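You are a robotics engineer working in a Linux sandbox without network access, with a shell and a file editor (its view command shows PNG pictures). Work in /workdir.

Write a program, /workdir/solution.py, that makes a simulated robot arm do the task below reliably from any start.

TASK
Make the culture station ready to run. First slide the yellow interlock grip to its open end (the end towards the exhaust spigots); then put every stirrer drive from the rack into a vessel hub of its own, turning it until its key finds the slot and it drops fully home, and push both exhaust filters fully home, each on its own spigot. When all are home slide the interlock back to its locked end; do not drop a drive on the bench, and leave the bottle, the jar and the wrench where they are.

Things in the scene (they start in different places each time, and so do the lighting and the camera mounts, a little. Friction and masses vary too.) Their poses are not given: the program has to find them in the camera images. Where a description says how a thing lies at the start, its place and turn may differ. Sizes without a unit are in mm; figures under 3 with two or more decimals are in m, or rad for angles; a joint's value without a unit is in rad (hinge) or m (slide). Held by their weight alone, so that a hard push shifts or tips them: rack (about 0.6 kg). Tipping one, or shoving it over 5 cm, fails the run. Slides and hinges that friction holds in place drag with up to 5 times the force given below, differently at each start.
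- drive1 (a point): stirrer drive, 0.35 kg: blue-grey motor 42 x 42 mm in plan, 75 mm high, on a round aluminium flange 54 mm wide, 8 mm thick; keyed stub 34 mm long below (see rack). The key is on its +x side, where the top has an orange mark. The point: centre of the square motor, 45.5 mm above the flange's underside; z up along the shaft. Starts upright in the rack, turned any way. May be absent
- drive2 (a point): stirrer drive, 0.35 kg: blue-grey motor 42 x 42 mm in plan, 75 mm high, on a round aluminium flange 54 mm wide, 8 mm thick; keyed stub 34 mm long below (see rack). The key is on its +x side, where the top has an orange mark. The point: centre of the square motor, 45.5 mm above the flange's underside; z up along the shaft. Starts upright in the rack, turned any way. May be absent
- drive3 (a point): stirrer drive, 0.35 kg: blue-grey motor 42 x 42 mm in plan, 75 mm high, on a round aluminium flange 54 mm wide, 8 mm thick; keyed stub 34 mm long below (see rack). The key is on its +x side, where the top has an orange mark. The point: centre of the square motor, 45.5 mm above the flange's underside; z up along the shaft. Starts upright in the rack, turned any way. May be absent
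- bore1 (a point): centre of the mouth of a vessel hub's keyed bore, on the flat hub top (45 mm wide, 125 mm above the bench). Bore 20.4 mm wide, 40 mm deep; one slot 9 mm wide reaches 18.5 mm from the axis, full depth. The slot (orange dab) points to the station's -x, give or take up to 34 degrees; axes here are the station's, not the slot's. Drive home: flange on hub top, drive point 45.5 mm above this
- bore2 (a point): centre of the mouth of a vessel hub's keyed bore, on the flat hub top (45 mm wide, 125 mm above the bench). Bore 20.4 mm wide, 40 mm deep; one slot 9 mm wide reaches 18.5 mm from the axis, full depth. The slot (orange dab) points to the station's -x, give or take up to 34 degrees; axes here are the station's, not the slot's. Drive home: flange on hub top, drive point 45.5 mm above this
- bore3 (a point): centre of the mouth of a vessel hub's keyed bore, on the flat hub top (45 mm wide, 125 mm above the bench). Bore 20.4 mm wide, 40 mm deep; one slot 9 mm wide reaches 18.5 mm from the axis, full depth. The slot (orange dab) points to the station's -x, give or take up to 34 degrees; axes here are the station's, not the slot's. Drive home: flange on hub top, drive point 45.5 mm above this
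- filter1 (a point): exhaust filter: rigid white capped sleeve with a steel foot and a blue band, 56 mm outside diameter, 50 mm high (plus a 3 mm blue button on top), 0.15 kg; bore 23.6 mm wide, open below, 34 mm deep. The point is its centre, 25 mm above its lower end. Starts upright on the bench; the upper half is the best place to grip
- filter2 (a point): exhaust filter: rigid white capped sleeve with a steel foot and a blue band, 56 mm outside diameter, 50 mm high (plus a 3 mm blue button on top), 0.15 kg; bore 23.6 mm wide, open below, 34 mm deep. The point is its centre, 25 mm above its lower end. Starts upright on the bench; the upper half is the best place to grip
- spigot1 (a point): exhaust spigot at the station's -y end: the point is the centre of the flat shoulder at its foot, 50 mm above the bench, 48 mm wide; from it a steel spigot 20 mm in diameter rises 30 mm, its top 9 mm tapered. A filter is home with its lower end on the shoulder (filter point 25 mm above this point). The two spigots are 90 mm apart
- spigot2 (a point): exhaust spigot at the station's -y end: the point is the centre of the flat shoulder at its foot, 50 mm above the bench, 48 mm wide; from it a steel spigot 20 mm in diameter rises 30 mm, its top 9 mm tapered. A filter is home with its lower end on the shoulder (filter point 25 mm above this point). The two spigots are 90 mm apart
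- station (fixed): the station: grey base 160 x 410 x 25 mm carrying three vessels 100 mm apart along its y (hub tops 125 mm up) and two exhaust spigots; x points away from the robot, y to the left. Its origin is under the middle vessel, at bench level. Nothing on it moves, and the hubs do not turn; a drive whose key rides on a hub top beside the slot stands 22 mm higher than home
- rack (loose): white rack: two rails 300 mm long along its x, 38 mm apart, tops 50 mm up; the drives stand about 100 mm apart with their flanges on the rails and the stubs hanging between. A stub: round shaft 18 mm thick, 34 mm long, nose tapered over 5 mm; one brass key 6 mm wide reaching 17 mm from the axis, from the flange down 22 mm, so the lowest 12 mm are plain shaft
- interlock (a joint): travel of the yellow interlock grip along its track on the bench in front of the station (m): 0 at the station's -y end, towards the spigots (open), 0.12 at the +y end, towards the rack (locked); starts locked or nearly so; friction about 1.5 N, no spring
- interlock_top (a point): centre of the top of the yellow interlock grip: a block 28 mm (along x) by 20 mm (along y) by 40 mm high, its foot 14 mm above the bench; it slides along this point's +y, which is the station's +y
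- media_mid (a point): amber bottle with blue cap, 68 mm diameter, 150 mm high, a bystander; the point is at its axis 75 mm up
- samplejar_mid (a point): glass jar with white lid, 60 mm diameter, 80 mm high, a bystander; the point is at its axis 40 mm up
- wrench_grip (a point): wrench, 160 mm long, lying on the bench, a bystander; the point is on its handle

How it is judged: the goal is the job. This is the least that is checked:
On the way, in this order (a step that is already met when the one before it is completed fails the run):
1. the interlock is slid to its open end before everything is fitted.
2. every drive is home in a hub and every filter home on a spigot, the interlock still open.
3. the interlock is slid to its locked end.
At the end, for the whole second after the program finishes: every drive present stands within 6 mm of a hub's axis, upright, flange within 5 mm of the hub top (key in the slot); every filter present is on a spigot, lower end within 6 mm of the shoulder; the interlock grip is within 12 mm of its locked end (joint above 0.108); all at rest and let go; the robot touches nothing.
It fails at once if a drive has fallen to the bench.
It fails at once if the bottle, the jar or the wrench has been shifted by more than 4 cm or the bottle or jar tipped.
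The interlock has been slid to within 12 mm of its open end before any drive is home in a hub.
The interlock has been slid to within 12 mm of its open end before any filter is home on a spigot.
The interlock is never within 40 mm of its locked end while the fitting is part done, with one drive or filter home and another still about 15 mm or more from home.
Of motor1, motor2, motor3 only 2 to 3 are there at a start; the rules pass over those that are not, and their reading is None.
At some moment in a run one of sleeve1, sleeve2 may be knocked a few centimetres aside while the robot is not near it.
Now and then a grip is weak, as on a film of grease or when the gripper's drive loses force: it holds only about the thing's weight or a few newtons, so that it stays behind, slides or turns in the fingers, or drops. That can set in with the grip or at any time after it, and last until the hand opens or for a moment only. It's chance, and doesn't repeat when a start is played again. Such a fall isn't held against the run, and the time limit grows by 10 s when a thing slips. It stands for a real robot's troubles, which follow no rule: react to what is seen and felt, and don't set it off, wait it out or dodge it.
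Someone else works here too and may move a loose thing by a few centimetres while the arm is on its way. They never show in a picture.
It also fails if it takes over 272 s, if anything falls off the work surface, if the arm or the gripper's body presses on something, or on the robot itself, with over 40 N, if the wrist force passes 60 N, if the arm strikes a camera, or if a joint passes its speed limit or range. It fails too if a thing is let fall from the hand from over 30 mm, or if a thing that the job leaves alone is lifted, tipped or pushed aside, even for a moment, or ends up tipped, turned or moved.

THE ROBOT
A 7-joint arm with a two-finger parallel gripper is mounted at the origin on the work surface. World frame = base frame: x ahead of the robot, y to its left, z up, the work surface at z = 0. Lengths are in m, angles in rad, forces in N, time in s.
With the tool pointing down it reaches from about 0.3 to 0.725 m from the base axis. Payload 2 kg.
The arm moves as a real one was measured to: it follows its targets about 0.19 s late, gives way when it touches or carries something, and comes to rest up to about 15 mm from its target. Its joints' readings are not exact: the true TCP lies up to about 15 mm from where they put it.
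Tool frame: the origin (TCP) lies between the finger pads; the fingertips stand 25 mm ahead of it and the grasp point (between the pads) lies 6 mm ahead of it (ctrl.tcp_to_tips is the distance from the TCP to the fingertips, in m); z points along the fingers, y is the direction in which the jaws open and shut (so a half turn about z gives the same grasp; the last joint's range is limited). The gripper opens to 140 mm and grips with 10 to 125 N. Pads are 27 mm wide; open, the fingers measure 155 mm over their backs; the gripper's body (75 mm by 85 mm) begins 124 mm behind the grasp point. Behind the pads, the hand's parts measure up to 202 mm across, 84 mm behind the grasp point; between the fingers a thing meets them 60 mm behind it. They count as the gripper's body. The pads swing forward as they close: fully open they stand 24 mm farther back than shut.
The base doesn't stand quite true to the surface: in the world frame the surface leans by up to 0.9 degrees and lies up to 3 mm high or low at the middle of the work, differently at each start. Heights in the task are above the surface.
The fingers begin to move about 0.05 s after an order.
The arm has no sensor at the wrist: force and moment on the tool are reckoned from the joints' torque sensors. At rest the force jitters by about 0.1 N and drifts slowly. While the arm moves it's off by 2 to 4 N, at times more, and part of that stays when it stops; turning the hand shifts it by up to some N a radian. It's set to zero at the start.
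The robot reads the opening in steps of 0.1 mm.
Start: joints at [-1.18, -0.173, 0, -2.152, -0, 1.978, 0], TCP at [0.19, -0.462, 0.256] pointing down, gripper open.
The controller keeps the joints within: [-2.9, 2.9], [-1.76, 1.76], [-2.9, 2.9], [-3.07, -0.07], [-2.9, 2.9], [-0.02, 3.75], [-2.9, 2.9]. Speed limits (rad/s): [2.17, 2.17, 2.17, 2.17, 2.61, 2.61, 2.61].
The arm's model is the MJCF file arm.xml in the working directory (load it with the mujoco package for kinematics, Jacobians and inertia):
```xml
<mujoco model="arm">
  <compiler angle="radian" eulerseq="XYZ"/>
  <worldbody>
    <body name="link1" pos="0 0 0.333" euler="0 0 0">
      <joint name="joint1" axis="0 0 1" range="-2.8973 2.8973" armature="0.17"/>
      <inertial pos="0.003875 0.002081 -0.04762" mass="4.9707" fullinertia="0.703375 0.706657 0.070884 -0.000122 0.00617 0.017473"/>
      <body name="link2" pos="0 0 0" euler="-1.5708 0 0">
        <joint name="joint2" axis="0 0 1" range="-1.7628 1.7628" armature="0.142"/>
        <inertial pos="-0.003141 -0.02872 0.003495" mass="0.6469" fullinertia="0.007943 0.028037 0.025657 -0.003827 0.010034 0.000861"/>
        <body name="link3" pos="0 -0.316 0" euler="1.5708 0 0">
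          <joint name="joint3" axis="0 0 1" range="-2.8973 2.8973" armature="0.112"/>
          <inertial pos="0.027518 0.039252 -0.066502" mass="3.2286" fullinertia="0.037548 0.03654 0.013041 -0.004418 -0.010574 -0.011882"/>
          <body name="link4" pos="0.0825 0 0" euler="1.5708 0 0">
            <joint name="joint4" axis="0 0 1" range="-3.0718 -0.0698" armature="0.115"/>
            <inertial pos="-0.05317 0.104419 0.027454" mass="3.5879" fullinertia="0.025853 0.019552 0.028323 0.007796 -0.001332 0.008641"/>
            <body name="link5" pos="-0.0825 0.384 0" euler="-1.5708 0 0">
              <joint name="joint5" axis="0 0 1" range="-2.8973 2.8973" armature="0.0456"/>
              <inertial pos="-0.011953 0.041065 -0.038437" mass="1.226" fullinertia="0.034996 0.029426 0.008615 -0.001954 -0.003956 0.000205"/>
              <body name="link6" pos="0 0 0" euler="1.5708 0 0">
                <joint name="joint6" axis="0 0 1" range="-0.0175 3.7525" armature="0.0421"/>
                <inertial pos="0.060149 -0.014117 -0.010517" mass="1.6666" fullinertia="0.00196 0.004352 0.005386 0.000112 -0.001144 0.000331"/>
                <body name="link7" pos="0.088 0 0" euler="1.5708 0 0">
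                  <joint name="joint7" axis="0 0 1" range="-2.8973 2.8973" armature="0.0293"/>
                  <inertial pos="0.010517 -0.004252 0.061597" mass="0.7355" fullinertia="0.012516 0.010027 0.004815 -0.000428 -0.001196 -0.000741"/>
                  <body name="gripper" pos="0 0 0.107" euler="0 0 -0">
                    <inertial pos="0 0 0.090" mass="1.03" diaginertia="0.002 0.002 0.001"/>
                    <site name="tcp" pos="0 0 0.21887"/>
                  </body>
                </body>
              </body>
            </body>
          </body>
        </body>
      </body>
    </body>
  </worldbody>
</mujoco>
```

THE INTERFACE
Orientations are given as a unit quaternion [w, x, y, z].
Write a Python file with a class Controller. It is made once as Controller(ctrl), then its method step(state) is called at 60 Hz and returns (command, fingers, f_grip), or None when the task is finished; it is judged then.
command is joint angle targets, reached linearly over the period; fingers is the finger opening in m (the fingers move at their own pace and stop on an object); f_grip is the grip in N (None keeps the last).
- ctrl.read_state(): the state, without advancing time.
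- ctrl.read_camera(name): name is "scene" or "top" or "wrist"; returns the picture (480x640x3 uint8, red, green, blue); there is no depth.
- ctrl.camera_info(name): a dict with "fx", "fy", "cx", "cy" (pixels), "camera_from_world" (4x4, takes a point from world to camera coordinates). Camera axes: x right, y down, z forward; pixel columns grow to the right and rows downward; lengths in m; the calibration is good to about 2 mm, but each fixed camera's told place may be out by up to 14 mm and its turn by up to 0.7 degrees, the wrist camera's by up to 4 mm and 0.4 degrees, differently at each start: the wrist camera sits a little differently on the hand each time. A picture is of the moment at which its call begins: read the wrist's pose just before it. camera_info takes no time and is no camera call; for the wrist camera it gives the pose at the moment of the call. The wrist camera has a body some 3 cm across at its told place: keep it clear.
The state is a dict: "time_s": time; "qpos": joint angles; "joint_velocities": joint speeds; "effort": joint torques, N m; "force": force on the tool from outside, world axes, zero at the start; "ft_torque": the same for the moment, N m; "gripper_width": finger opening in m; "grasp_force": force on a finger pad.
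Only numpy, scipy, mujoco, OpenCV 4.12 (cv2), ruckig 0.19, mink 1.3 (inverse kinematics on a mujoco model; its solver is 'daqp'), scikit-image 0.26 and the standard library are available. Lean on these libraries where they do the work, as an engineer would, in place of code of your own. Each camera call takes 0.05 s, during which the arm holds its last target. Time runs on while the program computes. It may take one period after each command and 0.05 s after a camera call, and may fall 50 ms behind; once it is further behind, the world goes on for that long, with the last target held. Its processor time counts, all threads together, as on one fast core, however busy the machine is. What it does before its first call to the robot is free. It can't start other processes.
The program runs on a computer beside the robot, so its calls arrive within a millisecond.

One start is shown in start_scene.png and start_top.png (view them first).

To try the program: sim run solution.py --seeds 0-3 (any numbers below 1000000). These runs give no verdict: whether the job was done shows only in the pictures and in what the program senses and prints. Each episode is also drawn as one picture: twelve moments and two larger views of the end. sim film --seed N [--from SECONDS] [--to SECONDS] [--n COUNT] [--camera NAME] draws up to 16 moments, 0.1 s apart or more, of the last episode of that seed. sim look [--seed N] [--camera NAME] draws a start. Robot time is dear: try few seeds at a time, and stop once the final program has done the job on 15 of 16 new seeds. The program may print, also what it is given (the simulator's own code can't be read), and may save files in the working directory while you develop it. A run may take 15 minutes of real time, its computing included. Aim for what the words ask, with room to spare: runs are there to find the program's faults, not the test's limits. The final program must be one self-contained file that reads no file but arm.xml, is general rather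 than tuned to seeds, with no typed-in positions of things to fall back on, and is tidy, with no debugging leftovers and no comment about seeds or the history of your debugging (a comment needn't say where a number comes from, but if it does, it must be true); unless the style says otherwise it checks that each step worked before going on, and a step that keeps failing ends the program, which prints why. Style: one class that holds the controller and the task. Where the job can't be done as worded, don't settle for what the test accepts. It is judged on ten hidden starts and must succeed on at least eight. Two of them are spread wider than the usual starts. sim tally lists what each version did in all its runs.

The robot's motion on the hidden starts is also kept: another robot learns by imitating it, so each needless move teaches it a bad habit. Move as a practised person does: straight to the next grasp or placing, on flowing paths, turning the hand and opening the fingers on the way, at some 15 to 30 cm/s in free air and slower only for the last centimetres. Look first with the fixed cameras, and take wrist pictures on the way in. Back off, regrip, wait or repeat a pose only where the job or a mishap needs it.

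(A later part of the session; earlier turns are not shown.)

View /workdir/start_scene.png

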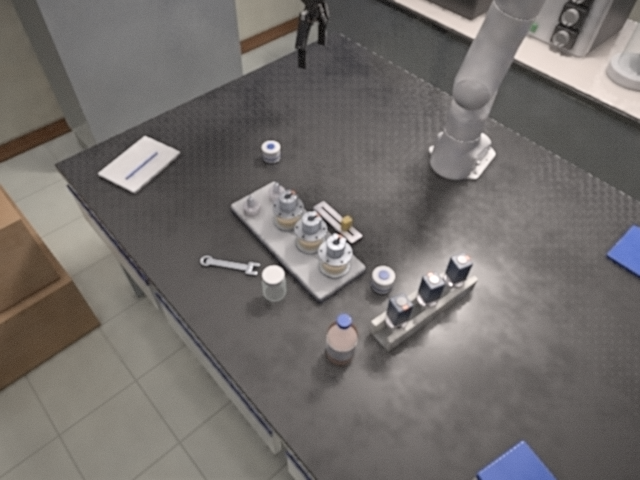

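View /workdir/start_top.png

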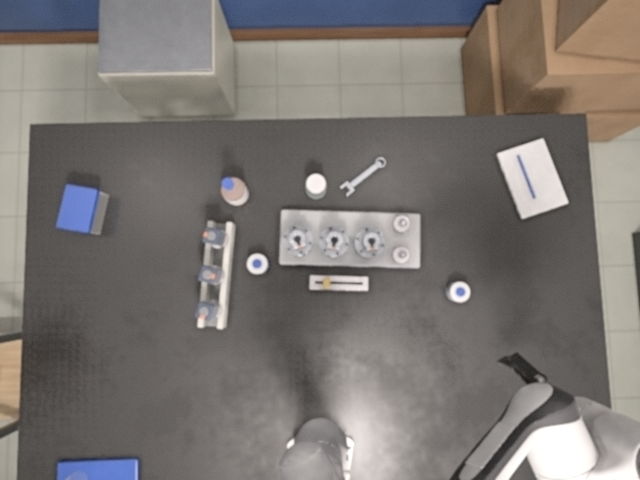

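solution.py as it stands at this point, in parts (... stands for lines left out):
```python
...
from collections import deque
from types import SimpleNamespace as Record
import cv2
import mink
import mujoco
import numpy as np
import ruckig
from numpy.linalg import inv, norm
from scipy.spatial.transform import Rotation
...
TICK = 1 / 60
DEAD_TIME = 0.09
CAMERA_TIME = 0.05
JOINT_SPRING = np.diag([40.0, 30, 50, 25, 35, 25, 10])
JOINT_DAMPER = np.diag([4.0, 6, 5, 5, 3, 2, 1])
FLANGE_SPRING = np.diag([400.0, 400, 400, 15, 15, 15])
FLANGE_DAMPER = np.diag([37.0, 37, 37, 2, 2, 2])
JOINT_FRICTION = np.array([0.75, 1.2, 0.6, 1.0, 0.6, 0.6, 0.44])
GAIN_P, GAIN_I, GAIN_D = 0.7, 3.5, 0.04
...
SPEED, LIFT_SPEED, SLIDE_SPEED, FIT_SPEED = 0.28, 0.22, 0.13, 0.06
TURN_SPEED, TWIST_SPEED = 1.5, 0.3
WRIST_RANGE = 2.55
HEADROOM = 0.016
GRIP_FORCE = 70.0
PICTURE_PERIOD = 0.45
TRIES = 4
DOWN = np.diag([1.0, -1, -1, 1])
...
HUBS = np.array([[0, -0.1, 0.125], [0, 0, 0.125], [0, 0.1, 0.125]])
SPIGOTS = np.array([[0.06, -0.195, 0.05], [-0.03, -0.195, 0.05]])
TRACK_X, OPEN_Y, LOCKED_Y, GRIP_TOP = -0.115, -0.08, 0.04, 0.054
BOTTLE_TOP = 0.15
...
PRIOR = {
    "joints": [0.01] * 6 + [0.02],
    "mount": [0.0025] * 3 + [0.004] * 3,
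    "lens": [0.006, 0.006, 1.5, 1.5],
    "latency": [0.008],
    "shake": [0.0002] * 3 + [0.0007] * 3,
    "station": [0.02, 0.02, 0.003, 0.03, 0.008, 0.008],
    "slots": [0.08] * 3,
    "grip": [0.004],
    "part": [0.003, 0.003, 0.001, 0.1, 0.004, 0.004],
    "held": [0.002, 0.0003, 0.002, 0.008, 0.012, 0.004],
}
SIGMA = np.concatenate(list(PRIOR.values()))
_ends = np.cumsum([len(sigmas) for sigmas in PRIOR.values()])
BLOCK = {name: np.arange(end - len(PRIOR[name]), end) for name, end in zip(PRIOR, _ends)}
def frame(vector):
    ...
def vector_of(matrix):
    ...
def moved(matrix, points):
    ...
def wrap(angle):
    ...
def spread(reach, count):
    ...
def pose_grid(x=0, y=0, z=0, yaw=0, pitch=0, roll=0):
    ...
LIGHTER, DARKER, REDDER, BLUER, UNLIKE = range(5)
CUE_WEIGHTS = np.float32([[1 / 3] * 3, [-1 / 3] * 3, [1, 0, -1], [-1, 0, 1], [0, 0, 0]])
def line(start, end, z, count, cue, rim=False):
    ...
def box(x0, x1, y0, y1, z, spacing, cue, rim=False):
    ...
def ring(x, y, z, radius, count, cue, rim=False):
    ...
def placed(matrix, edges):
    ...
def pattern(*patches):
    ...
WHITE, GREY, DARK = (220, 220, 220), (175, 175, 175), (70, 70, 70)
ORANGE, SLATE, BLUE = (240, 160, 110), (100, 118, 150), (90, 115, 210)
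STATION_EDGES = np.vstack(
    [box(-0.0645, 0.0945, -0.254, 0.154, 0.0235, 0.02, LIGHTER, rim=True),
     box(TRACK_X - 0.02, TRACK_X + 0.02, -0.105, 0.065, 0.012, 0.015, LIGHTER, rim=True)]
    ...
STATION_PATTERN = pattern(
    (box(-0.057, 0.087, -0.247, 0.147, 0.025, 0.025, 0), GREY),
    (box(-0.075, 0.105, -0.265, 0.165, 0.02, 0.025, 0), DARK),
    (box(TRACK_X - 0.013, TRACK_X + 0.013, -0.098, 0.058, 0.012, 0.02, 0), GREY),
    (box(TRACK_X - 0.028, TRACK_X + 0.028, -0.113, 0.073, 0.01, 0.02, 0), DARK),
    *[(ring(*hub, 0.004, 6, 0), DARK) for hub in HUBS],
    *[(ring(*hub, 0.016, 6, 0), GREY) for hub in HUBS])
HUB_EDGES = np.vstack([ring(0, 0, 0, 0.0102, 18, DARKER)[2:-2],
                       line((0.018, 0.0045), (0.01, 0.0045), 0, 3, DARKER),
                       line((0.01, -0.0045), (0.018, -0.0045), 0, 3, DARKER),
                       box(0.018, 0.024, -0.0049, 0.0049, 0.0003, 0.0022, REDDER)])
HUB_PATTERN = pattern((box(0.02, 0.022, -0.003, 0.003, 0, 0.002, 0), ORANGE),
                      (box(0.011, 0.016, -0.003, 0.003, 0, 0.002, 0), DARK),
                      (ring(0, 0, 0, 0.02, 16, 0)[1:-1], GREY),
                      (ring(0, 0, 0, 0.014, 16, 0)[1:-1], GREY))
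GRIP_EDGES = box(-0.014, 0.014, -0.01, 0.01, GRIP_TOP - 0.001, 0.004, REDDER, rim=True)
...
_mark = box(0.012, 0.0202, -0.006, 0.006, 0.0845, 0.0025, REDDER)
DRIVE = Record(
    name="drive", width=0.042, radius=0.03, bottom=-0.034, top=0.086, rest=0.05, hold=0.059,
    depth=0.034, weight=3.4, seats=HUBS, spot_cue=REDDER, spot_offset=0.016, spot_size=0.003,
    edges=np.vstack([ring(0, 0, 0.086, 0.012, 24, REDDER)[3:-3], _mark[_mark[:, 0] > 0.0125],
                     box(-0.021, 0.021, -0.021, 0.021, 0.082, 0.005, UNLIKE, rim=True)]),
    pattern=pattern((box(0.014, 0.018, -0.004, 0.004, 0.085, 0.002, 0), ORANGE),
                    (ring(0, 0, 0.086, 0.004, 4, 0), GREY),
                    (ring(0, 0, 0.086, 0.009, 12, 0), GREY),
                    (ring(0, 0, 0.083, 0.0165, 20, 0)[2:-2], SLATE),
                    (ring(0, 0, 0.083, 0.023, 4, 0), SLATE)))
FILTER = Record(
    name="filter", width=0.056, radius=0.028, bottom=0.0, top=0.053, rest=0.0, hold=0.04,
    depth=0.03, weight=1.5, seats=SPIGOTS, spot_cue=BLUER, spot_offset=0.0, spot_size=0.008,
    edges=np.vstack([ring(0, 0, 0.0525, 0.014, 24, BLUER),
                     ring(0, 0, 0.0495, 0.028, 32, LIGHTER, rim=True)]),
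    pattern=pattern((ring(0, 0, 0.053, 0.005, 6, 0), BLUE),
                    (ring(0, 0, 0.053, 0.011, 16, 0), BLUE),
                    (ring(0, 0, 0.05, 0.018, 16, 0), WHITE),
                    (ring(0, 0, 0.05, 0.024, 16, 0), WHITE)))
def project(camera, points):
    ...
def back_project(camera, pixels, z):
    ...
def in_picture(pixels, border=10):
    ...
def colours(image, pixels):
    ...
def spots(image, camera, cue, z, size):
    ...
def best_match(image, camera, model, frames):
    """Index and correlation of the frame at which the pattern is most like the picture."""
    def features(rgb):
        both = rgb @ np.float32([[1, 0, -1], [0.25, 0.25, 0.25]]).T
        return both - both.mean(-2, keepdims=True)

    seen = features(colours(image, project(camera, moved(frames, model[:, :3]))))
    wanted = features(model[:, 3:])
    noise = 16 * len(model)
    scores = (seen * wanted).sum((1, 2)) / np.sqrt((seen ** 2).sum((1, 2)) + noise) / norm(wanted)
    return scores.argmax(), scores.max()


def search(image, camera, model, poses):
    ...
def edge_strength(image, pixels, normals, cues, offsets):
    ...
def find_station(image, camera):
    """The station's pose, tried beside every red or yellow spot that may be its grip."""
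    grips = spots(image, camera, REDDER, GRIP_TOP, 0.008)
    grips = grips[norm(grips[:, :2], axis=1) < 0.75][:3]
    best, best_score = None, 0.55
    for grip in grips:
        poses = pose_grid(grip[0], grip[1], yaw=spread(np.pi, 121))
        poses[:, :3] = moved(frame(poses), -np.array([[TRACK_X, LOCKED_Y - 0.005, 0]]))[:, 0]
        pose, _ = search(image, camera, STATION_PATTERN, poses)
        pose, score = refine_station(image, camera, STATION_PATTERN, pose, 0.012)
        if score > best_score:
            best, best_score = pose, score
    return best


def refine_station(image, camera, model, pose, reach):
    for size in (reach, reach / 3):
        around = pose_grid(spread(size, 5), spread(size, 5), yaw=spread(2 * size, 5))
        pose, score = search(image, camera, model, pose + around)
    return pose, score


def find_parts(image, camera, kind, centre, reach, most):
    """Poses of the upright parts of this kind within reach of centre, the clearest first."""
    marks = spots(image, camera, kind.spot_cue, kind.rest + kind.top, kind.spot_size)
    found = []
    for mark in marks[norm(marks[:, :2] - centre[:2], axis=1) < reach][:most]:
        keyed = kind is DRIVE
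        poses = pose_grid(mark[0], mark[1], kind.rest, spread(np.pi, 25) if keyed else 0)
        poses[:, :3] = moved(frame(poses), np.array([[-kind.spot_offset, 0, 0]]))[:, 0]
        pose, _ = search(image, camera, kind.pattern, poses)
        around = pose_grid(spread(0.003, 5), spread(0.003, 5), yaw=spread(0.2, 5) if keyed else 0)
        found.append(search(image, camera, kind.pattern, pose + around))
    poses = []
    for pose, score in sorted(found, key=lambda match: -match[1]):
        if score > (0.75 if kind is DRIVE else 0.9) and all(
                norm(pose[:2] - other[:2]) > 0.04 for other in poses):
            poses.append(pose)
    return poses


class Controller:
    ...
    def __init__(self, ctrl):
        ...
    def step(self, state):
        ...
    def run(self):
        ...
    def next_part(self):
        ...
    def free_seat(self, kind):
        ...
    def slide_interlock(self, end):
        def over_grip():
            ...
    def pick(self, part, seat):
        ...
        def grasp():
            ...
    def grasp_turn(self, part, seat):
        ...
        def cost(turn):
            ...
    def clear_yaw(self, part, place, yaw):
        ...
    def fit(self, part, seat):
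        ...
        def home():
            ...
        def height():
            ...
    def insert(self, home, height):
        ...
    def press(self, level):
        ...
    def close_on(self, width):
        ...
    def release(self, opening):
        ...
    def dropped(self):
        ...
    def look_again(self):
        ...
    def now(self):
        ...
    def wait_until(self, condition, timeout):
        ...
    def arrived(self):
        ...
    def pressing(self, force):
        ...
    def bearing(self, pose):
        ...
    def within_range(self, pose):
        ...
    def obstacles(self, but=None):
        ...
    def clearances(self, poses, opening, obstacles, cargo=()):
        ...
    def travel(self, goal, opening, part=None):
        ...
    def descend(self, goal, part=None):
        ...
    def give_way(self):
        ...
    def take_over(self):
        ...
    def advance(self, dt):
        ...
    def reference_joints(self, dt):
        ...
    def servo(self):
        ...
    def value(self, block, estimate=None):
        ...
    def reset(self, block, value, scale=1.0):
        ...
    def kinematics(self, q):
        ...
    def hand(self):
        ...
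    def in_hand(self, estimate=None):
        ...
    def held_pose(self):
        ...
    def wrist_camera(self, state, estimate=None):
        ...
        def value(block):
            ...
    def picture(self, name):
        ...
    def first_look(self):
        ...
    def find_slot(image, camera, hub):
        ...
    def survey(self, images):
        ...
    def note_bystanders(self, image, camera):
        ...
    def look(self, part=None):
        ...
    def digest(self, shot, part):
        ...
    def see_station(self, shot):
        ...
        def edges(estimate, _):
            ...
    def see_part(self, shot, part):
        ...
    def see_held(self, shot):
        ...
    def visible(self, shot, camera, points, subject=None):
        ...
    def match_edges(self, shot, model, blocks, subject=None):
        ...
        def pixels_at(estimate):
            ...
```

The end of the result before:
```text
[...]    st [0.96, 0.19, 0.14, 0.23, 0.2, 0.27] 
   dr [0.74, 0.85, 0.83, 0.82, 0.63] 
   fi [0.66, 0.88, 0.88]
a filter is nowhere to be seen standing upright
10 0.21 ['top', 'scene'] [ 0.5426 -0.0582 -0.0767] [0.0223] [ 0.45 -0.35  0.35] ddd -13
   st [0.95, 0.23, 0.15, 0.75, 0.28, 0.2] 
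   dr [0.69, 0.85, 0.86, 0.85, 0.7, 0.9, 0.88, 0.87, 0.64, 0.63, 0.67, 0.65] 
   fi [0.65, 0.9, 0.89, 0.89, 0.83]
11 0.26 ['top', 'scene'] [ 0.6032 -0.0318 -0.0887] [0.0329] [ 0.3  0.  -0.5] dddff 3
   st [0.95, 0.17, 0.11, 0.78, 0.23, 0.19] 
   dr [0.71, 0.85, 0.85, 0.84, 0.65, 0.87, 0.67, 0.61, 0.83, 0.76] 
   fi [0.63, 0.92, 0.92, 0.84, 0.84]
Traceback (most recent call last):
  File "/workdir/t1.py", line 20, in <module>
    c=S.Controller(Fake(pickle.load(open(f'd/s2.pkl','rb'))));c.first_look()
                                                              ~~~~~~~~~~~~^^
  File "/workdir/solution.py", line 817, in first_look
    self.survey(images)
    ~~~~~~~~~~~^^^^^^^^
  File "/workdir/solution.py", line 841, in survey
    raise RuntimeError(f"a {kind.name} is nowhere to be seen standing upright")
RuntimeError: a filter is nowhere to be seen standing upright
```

```bash
cd /workdir; export OMP_NUM_THREADS=1 OPENBLAS_NUM_THREADS=1; cat > ed.py <<'E'
def rep(*pairs,f='solution.py'):
    s=open(f).read()
    for a,b in zip(pairs[::2],pairs[1::2]):
        assert s.count(a)==1,(s.count(a),a)
        s=s.replace(a,b)
    open(f,'w').write(s)
def between(a,b,new,f='solution.py'):
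    s=open(f).read();assert s.count(a)==1,(s.count(a),a);i=s.index(a);j=s.index(b,i+1);open(f,'w').write(s[:i]+new+s[j:])
E
python - <<'E'
from ed import *
rep('''        both = rgb @ np.float32([[1, 0, -1], [0.25, 0.25, 0.25]]).T
        return both - both.mean(-2, keepdims=True)
''','''        tint = rgb[..., 0] - rgb[..., 2]
        cues = np.stack([0.6 * np.clip(tint, 0, 70), 2 * np.clip(-tint, 0, 40), 0.4 * rgb[..., 1]], -2)
        return cues - cues.mean(-1, keepdims=True)
''','noise = 16 *','noise = 6 *','DRIVE else 0.9)','DRIVE else 0.8)',
'''        poses[:, :3] = moved(frame(poses), -np.array([[TRACK_X, LOCKED_Y - 0.005, 0]]))[:, 0]
''','''        origins = moved(frame(poses), -pose_grid(TRACK_X, LOCKED_Y - 0.008 * np.arange(4))[:, :3])
        poses = np.c_[origins.reshape(-1, 3), np.repeat(poses[:, 3:], 4, axis=0)]
''','for size in (reach, reach / 3):','for size in (reach, reach / 2, reach / 4):')
E
sed -i 's/\[2::3\]/[3::4]/;s/s\[2\]>.6/s[2]>.5/g' t1.py; python t1.py
```

```text
0 0.28 ['top', 'scene'] [ 0.6111 -0.0907 -0.1107] [0.0363] [-0.35 -0.6   0.3 ] ddff 3
   st [0.96, 0.18, 0.2, 0.85, 0.19, 0.16] 
   dr [0.64, 0.71, 0.82, 0.85] 
   fi [0.98, 0.98, 0.51, 0.96, 0.93]
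1 0.24 ['top', 'scene'] [0.6031 0.0876 0.0944] [0.0192] [-0.1  0.1 -0.1] ddff 4
   st [0.95, 0.25, 0.14, 0.73, 0.15, 0.2] 
   dr [0.77, 0.75, 0.76, 0.81] 
   fi [0.98, 0.98, 0.59, 0.55, 0.96, 0.92]
2 0.26 ['top', 'scene'] [ 0.5698 -0.0414 -0.0777] [0.0382] [ 0.25 -0.35 -0.5 ] dddff 4
   st [0.95, 0.17, 0.16, 0.81, 0.17, 0.16] 
   dr [0.73, 0.62, 0.74, 0.79, 0.76, 0.86] 
   fi [0.62, 0.98, 0.98, 0.97, 0.6, 0.58, 0.62, 0.94]
3 0.28 ['top', 'scene'] [ 0.5943 -0.0295  0.015 ] [0.0207] [ 0.45 -0.05 -0.45] ddff 5
   st [0.93, 0.15, 0.19, 0.72, 0.24, 0.16] 
   dr [0.74, 0.71, 0.8, 0.88] 
   fi [0.79, 0.98, 0.97, 0.55, 0.98, 0.65, 0.58, 0.9]
4 0.29 ['top', 'scene'] [ 0.5437  0.0476 -0.0927] [0.0364] [-0.2  0.  -0.3] dddff 4
   st [0.92, 0.2, 0.23, 0.7, 0.26, 0.24] 
   dr [0.75, 0.78, 0.78, 0.54] 
   fi [0.63, 0.98, 0.98, 0.71, 0.66, 0.91, 0.89, 0.51]
5 0.25 ['top', 'scene'] [ 0.5627  0.0606 -0.0524] [0.0241] [ 0.3  -0.15 -0.4 ] ddff 3
   st [0.95, 0.16, 0.25, 0.78, 0.18, 0.21] 
   dr [0.54, 0.67, 0.83, 0.8] 
   fi [0.62, 0.98, 0.98, 0.51, 0.56, 0.53, 0.98, 0.94, 0.53]
a drive is nowhere to be seen standing upright
6 0.25 ['top', 'scene'] [ 0.6095 -0.0072 -0.027 ] [0.0144] [ 0.35  0.4  -0.25]  -13
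   st [0.96, 0.33, 0.19, 0.83, 0.25, 0.19] 
   dr [0.75, 0.74, 0.75, 0.7] 
   fi []
7 0.3 ['top', 'scene'] [ 0.5616 -0.1064 -0.0494] [0.0403] [ 0.05 -0.2   0.35] ddff 4
   st [0.94, 0.16, 0.21, 0.74, 0.28, 0.14] 
   dr [0.77, 0.72, 0.81, 0.84] 
   fi [0.98, 0.98, 0.58, 0.51, 0.97, 0.54, 0.67, 0.92]
a drive is nowhere to be seen standing upright
8 0.23 ['top', 'scene'] [ 0.5716 -0.1107  0.0494] [0.0191] [ 0.   -0.2  -0.05]  -13
   st [0.95, 0.18, 0.16, 0.63, 0.17, 0.24] 
   dr [0.72, 0.74, 0.68, 0.69, 0.72, 0.73] 
   fi []
a drive is nowhere to be seen standing upright
9 0.19 ['top'] [ 0.6217 -0.0199  0.0584] [0.0231] [ 0.25 -0.6   0.45]  -13
   st [0.96, 0.18, 0.15, 0.43, 0.2, 0.22] 
   dr [0.51, 0.66, 0.58] 
   fi []
10 0.22 ['top', 'scene'] [ 0.5431 -0.0554 -0.0777] [0.0192] [ 0.65 -0.15  0.55] ddff 5
   st [0.95, 0.23, 0.14, 0.78, 0.24, 0.18] 
   dr [0.71, 0.59, 0.72, 0.78, 0.73, 0.77] 
   fi [0.63, 0.98, 0.98, 0.96, 0.94]
a drive is nowhere to be seen standing upright
11 0.26 ['top', 'scene'] [ 0.6035 -0.0313 -0.0927] [0.0319] [ 0.35  0.05 -0.35]  -13
   st [0.95, 0.17, 0.12, 0.79, 0.19, 0.2] 
   dr [0.67, 0.71, 0.72, 0.63, 0.69, 0.72] 
   fi []
[-0.2076  0.3221  0.05   -2.4562  0.      0.    ]
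0.023 False [False, False, False] [ 0.5698 -0.0414  0.     -0.0777  0.      0.    ] [ 0.25 -0.35 -0.5 ] [0.0382] [-0.2076  0.3221  0.05   -2.4562] -inf
0.038 True [False, False, False] [ 0.566  -0.0517 -0.0009 -0.1119 -0.0019 -0.0036] [ 0.25 -0.35 -0.5 ] [0.0384] [-0.2076  0.3221  0.05   -2.4562] -inf
0.037 True [True, True, True] [ 0.5648 -0.0531 -0.0008 -0.1009 -0.0048 -0.0002] [ 0.1569 -0.4082 -0.5277] [0.0379] [-0.2076  0.3221  0.05   -2.4562] -inf
0.029 True [True, True, True] [ 0.5628 -0.0513  0.     -0.0954 -0.0025  0.0041] [ 0.1505 -0.4081 -0.5274] [0.0383] [-0.2076  0.3221  0.05   -2.4562] -inf
0.028 True [True, True, True] [ 0.5627 -0.0503  0.     -0.0931 -0.0025  0.0052] [ 0.1512 -0.4037 -0.527 ] [0.0384] [-0.2076  0.3221  0.05   -2.4562] -inf
0.011 True [True, True, True] [ 0.5627 -0.0503  0.     -0.0931 -0.0025  0.0052] [ 0.1512 -0.4037 -0.527 ] [0.0384] [-0.2076  0.3221  0.05   -2.4562] -inf
0.042 True [True, True, True] [ 0.5605 -0.051  -0.     -0.0923 -0.002   0.0061] [ 0.1514 -0.4033 -0.5243] [0.0384] [-0.2121  0.3339  0.0501 -2.4007] 25.7
0.027 True [True, True, True] [ 0.56   -0.0498  0.     -0.0911 -0.002   0.0076] [ 0.1505 -0.4039 -0.5243] [0.0383] [-0.2117  0.3333  0.0503 -2.4003] 29.05
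0.028 True [True, True, True] [ 0.559  -0.0514  0.0001 -0.0935 -0.0025  0.0077] [ 0.1495 -0.4041 -0.5237] [0.0384] [-0.2117  0.3333  0.0503 -2.4003] 29.05
0.029 True [True, True, True] [ 0.5593 -0.0487  0.0004 -0.0892 -0.0024  0.0075] [ 0.1462 -0.4046 -0.522 ] [0.0385] [-0.2117  0.3333  0.0503 -2.4003] 29.05
0.038 True [True, True, True] [ 0.5588 -0.0497  0.0004 -0.091  -0.0014  0.0082] [ 0.1475 -0.4046 -0.5214] [0.0384] [-0.2117  0.3333  0.0503 -2.4003] 29.05
joints [-0.0019  0.0048 -0.0005  0.0022  0.0209 -0.006  -0.0374] [0.0092 0.0049 0.0041 0.0042 0.0019 0.0036 0.0045]
mount [-0.0002 -0.0038 -0.0002 -0.0016 -0.0014  0.0014] [0.0005 0.0007 0.0021 0.0038 0.0017 0.0017]
lens [-0.009  -0.0007  0.2049 -1.7182] [0.0024 0.0016 0.5775 0.7098]
latency [0.0011] [0.008]
shake [-0.     -0.0001  0.     -0.0001 -0.0002  0.0002] [0.0002 0.0002 0.0002 0.0007 0.0007 0.0007]
station [ 0.5588 -0.0497  0.0004 -0.091  -0.0014  0.0082] [0.001  0.0056 0.0023 0.0101 0.003  0.0014]
slots [3.2891 2.737  2.6202] [0.0068 0.0057 0.0068]
grip [0.0384] [0.0002]
part [-0.2114  0.3328  0.0498 -2.4001 -0.0004 -0.0003] [0.0005 0.0005 0.0007 0.009  0.0039 0.0039]
held [0. 0. 0. 0. 0. 0.] [0.002  0.0003 0.002  0.008  0.012  0.004 ]
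```

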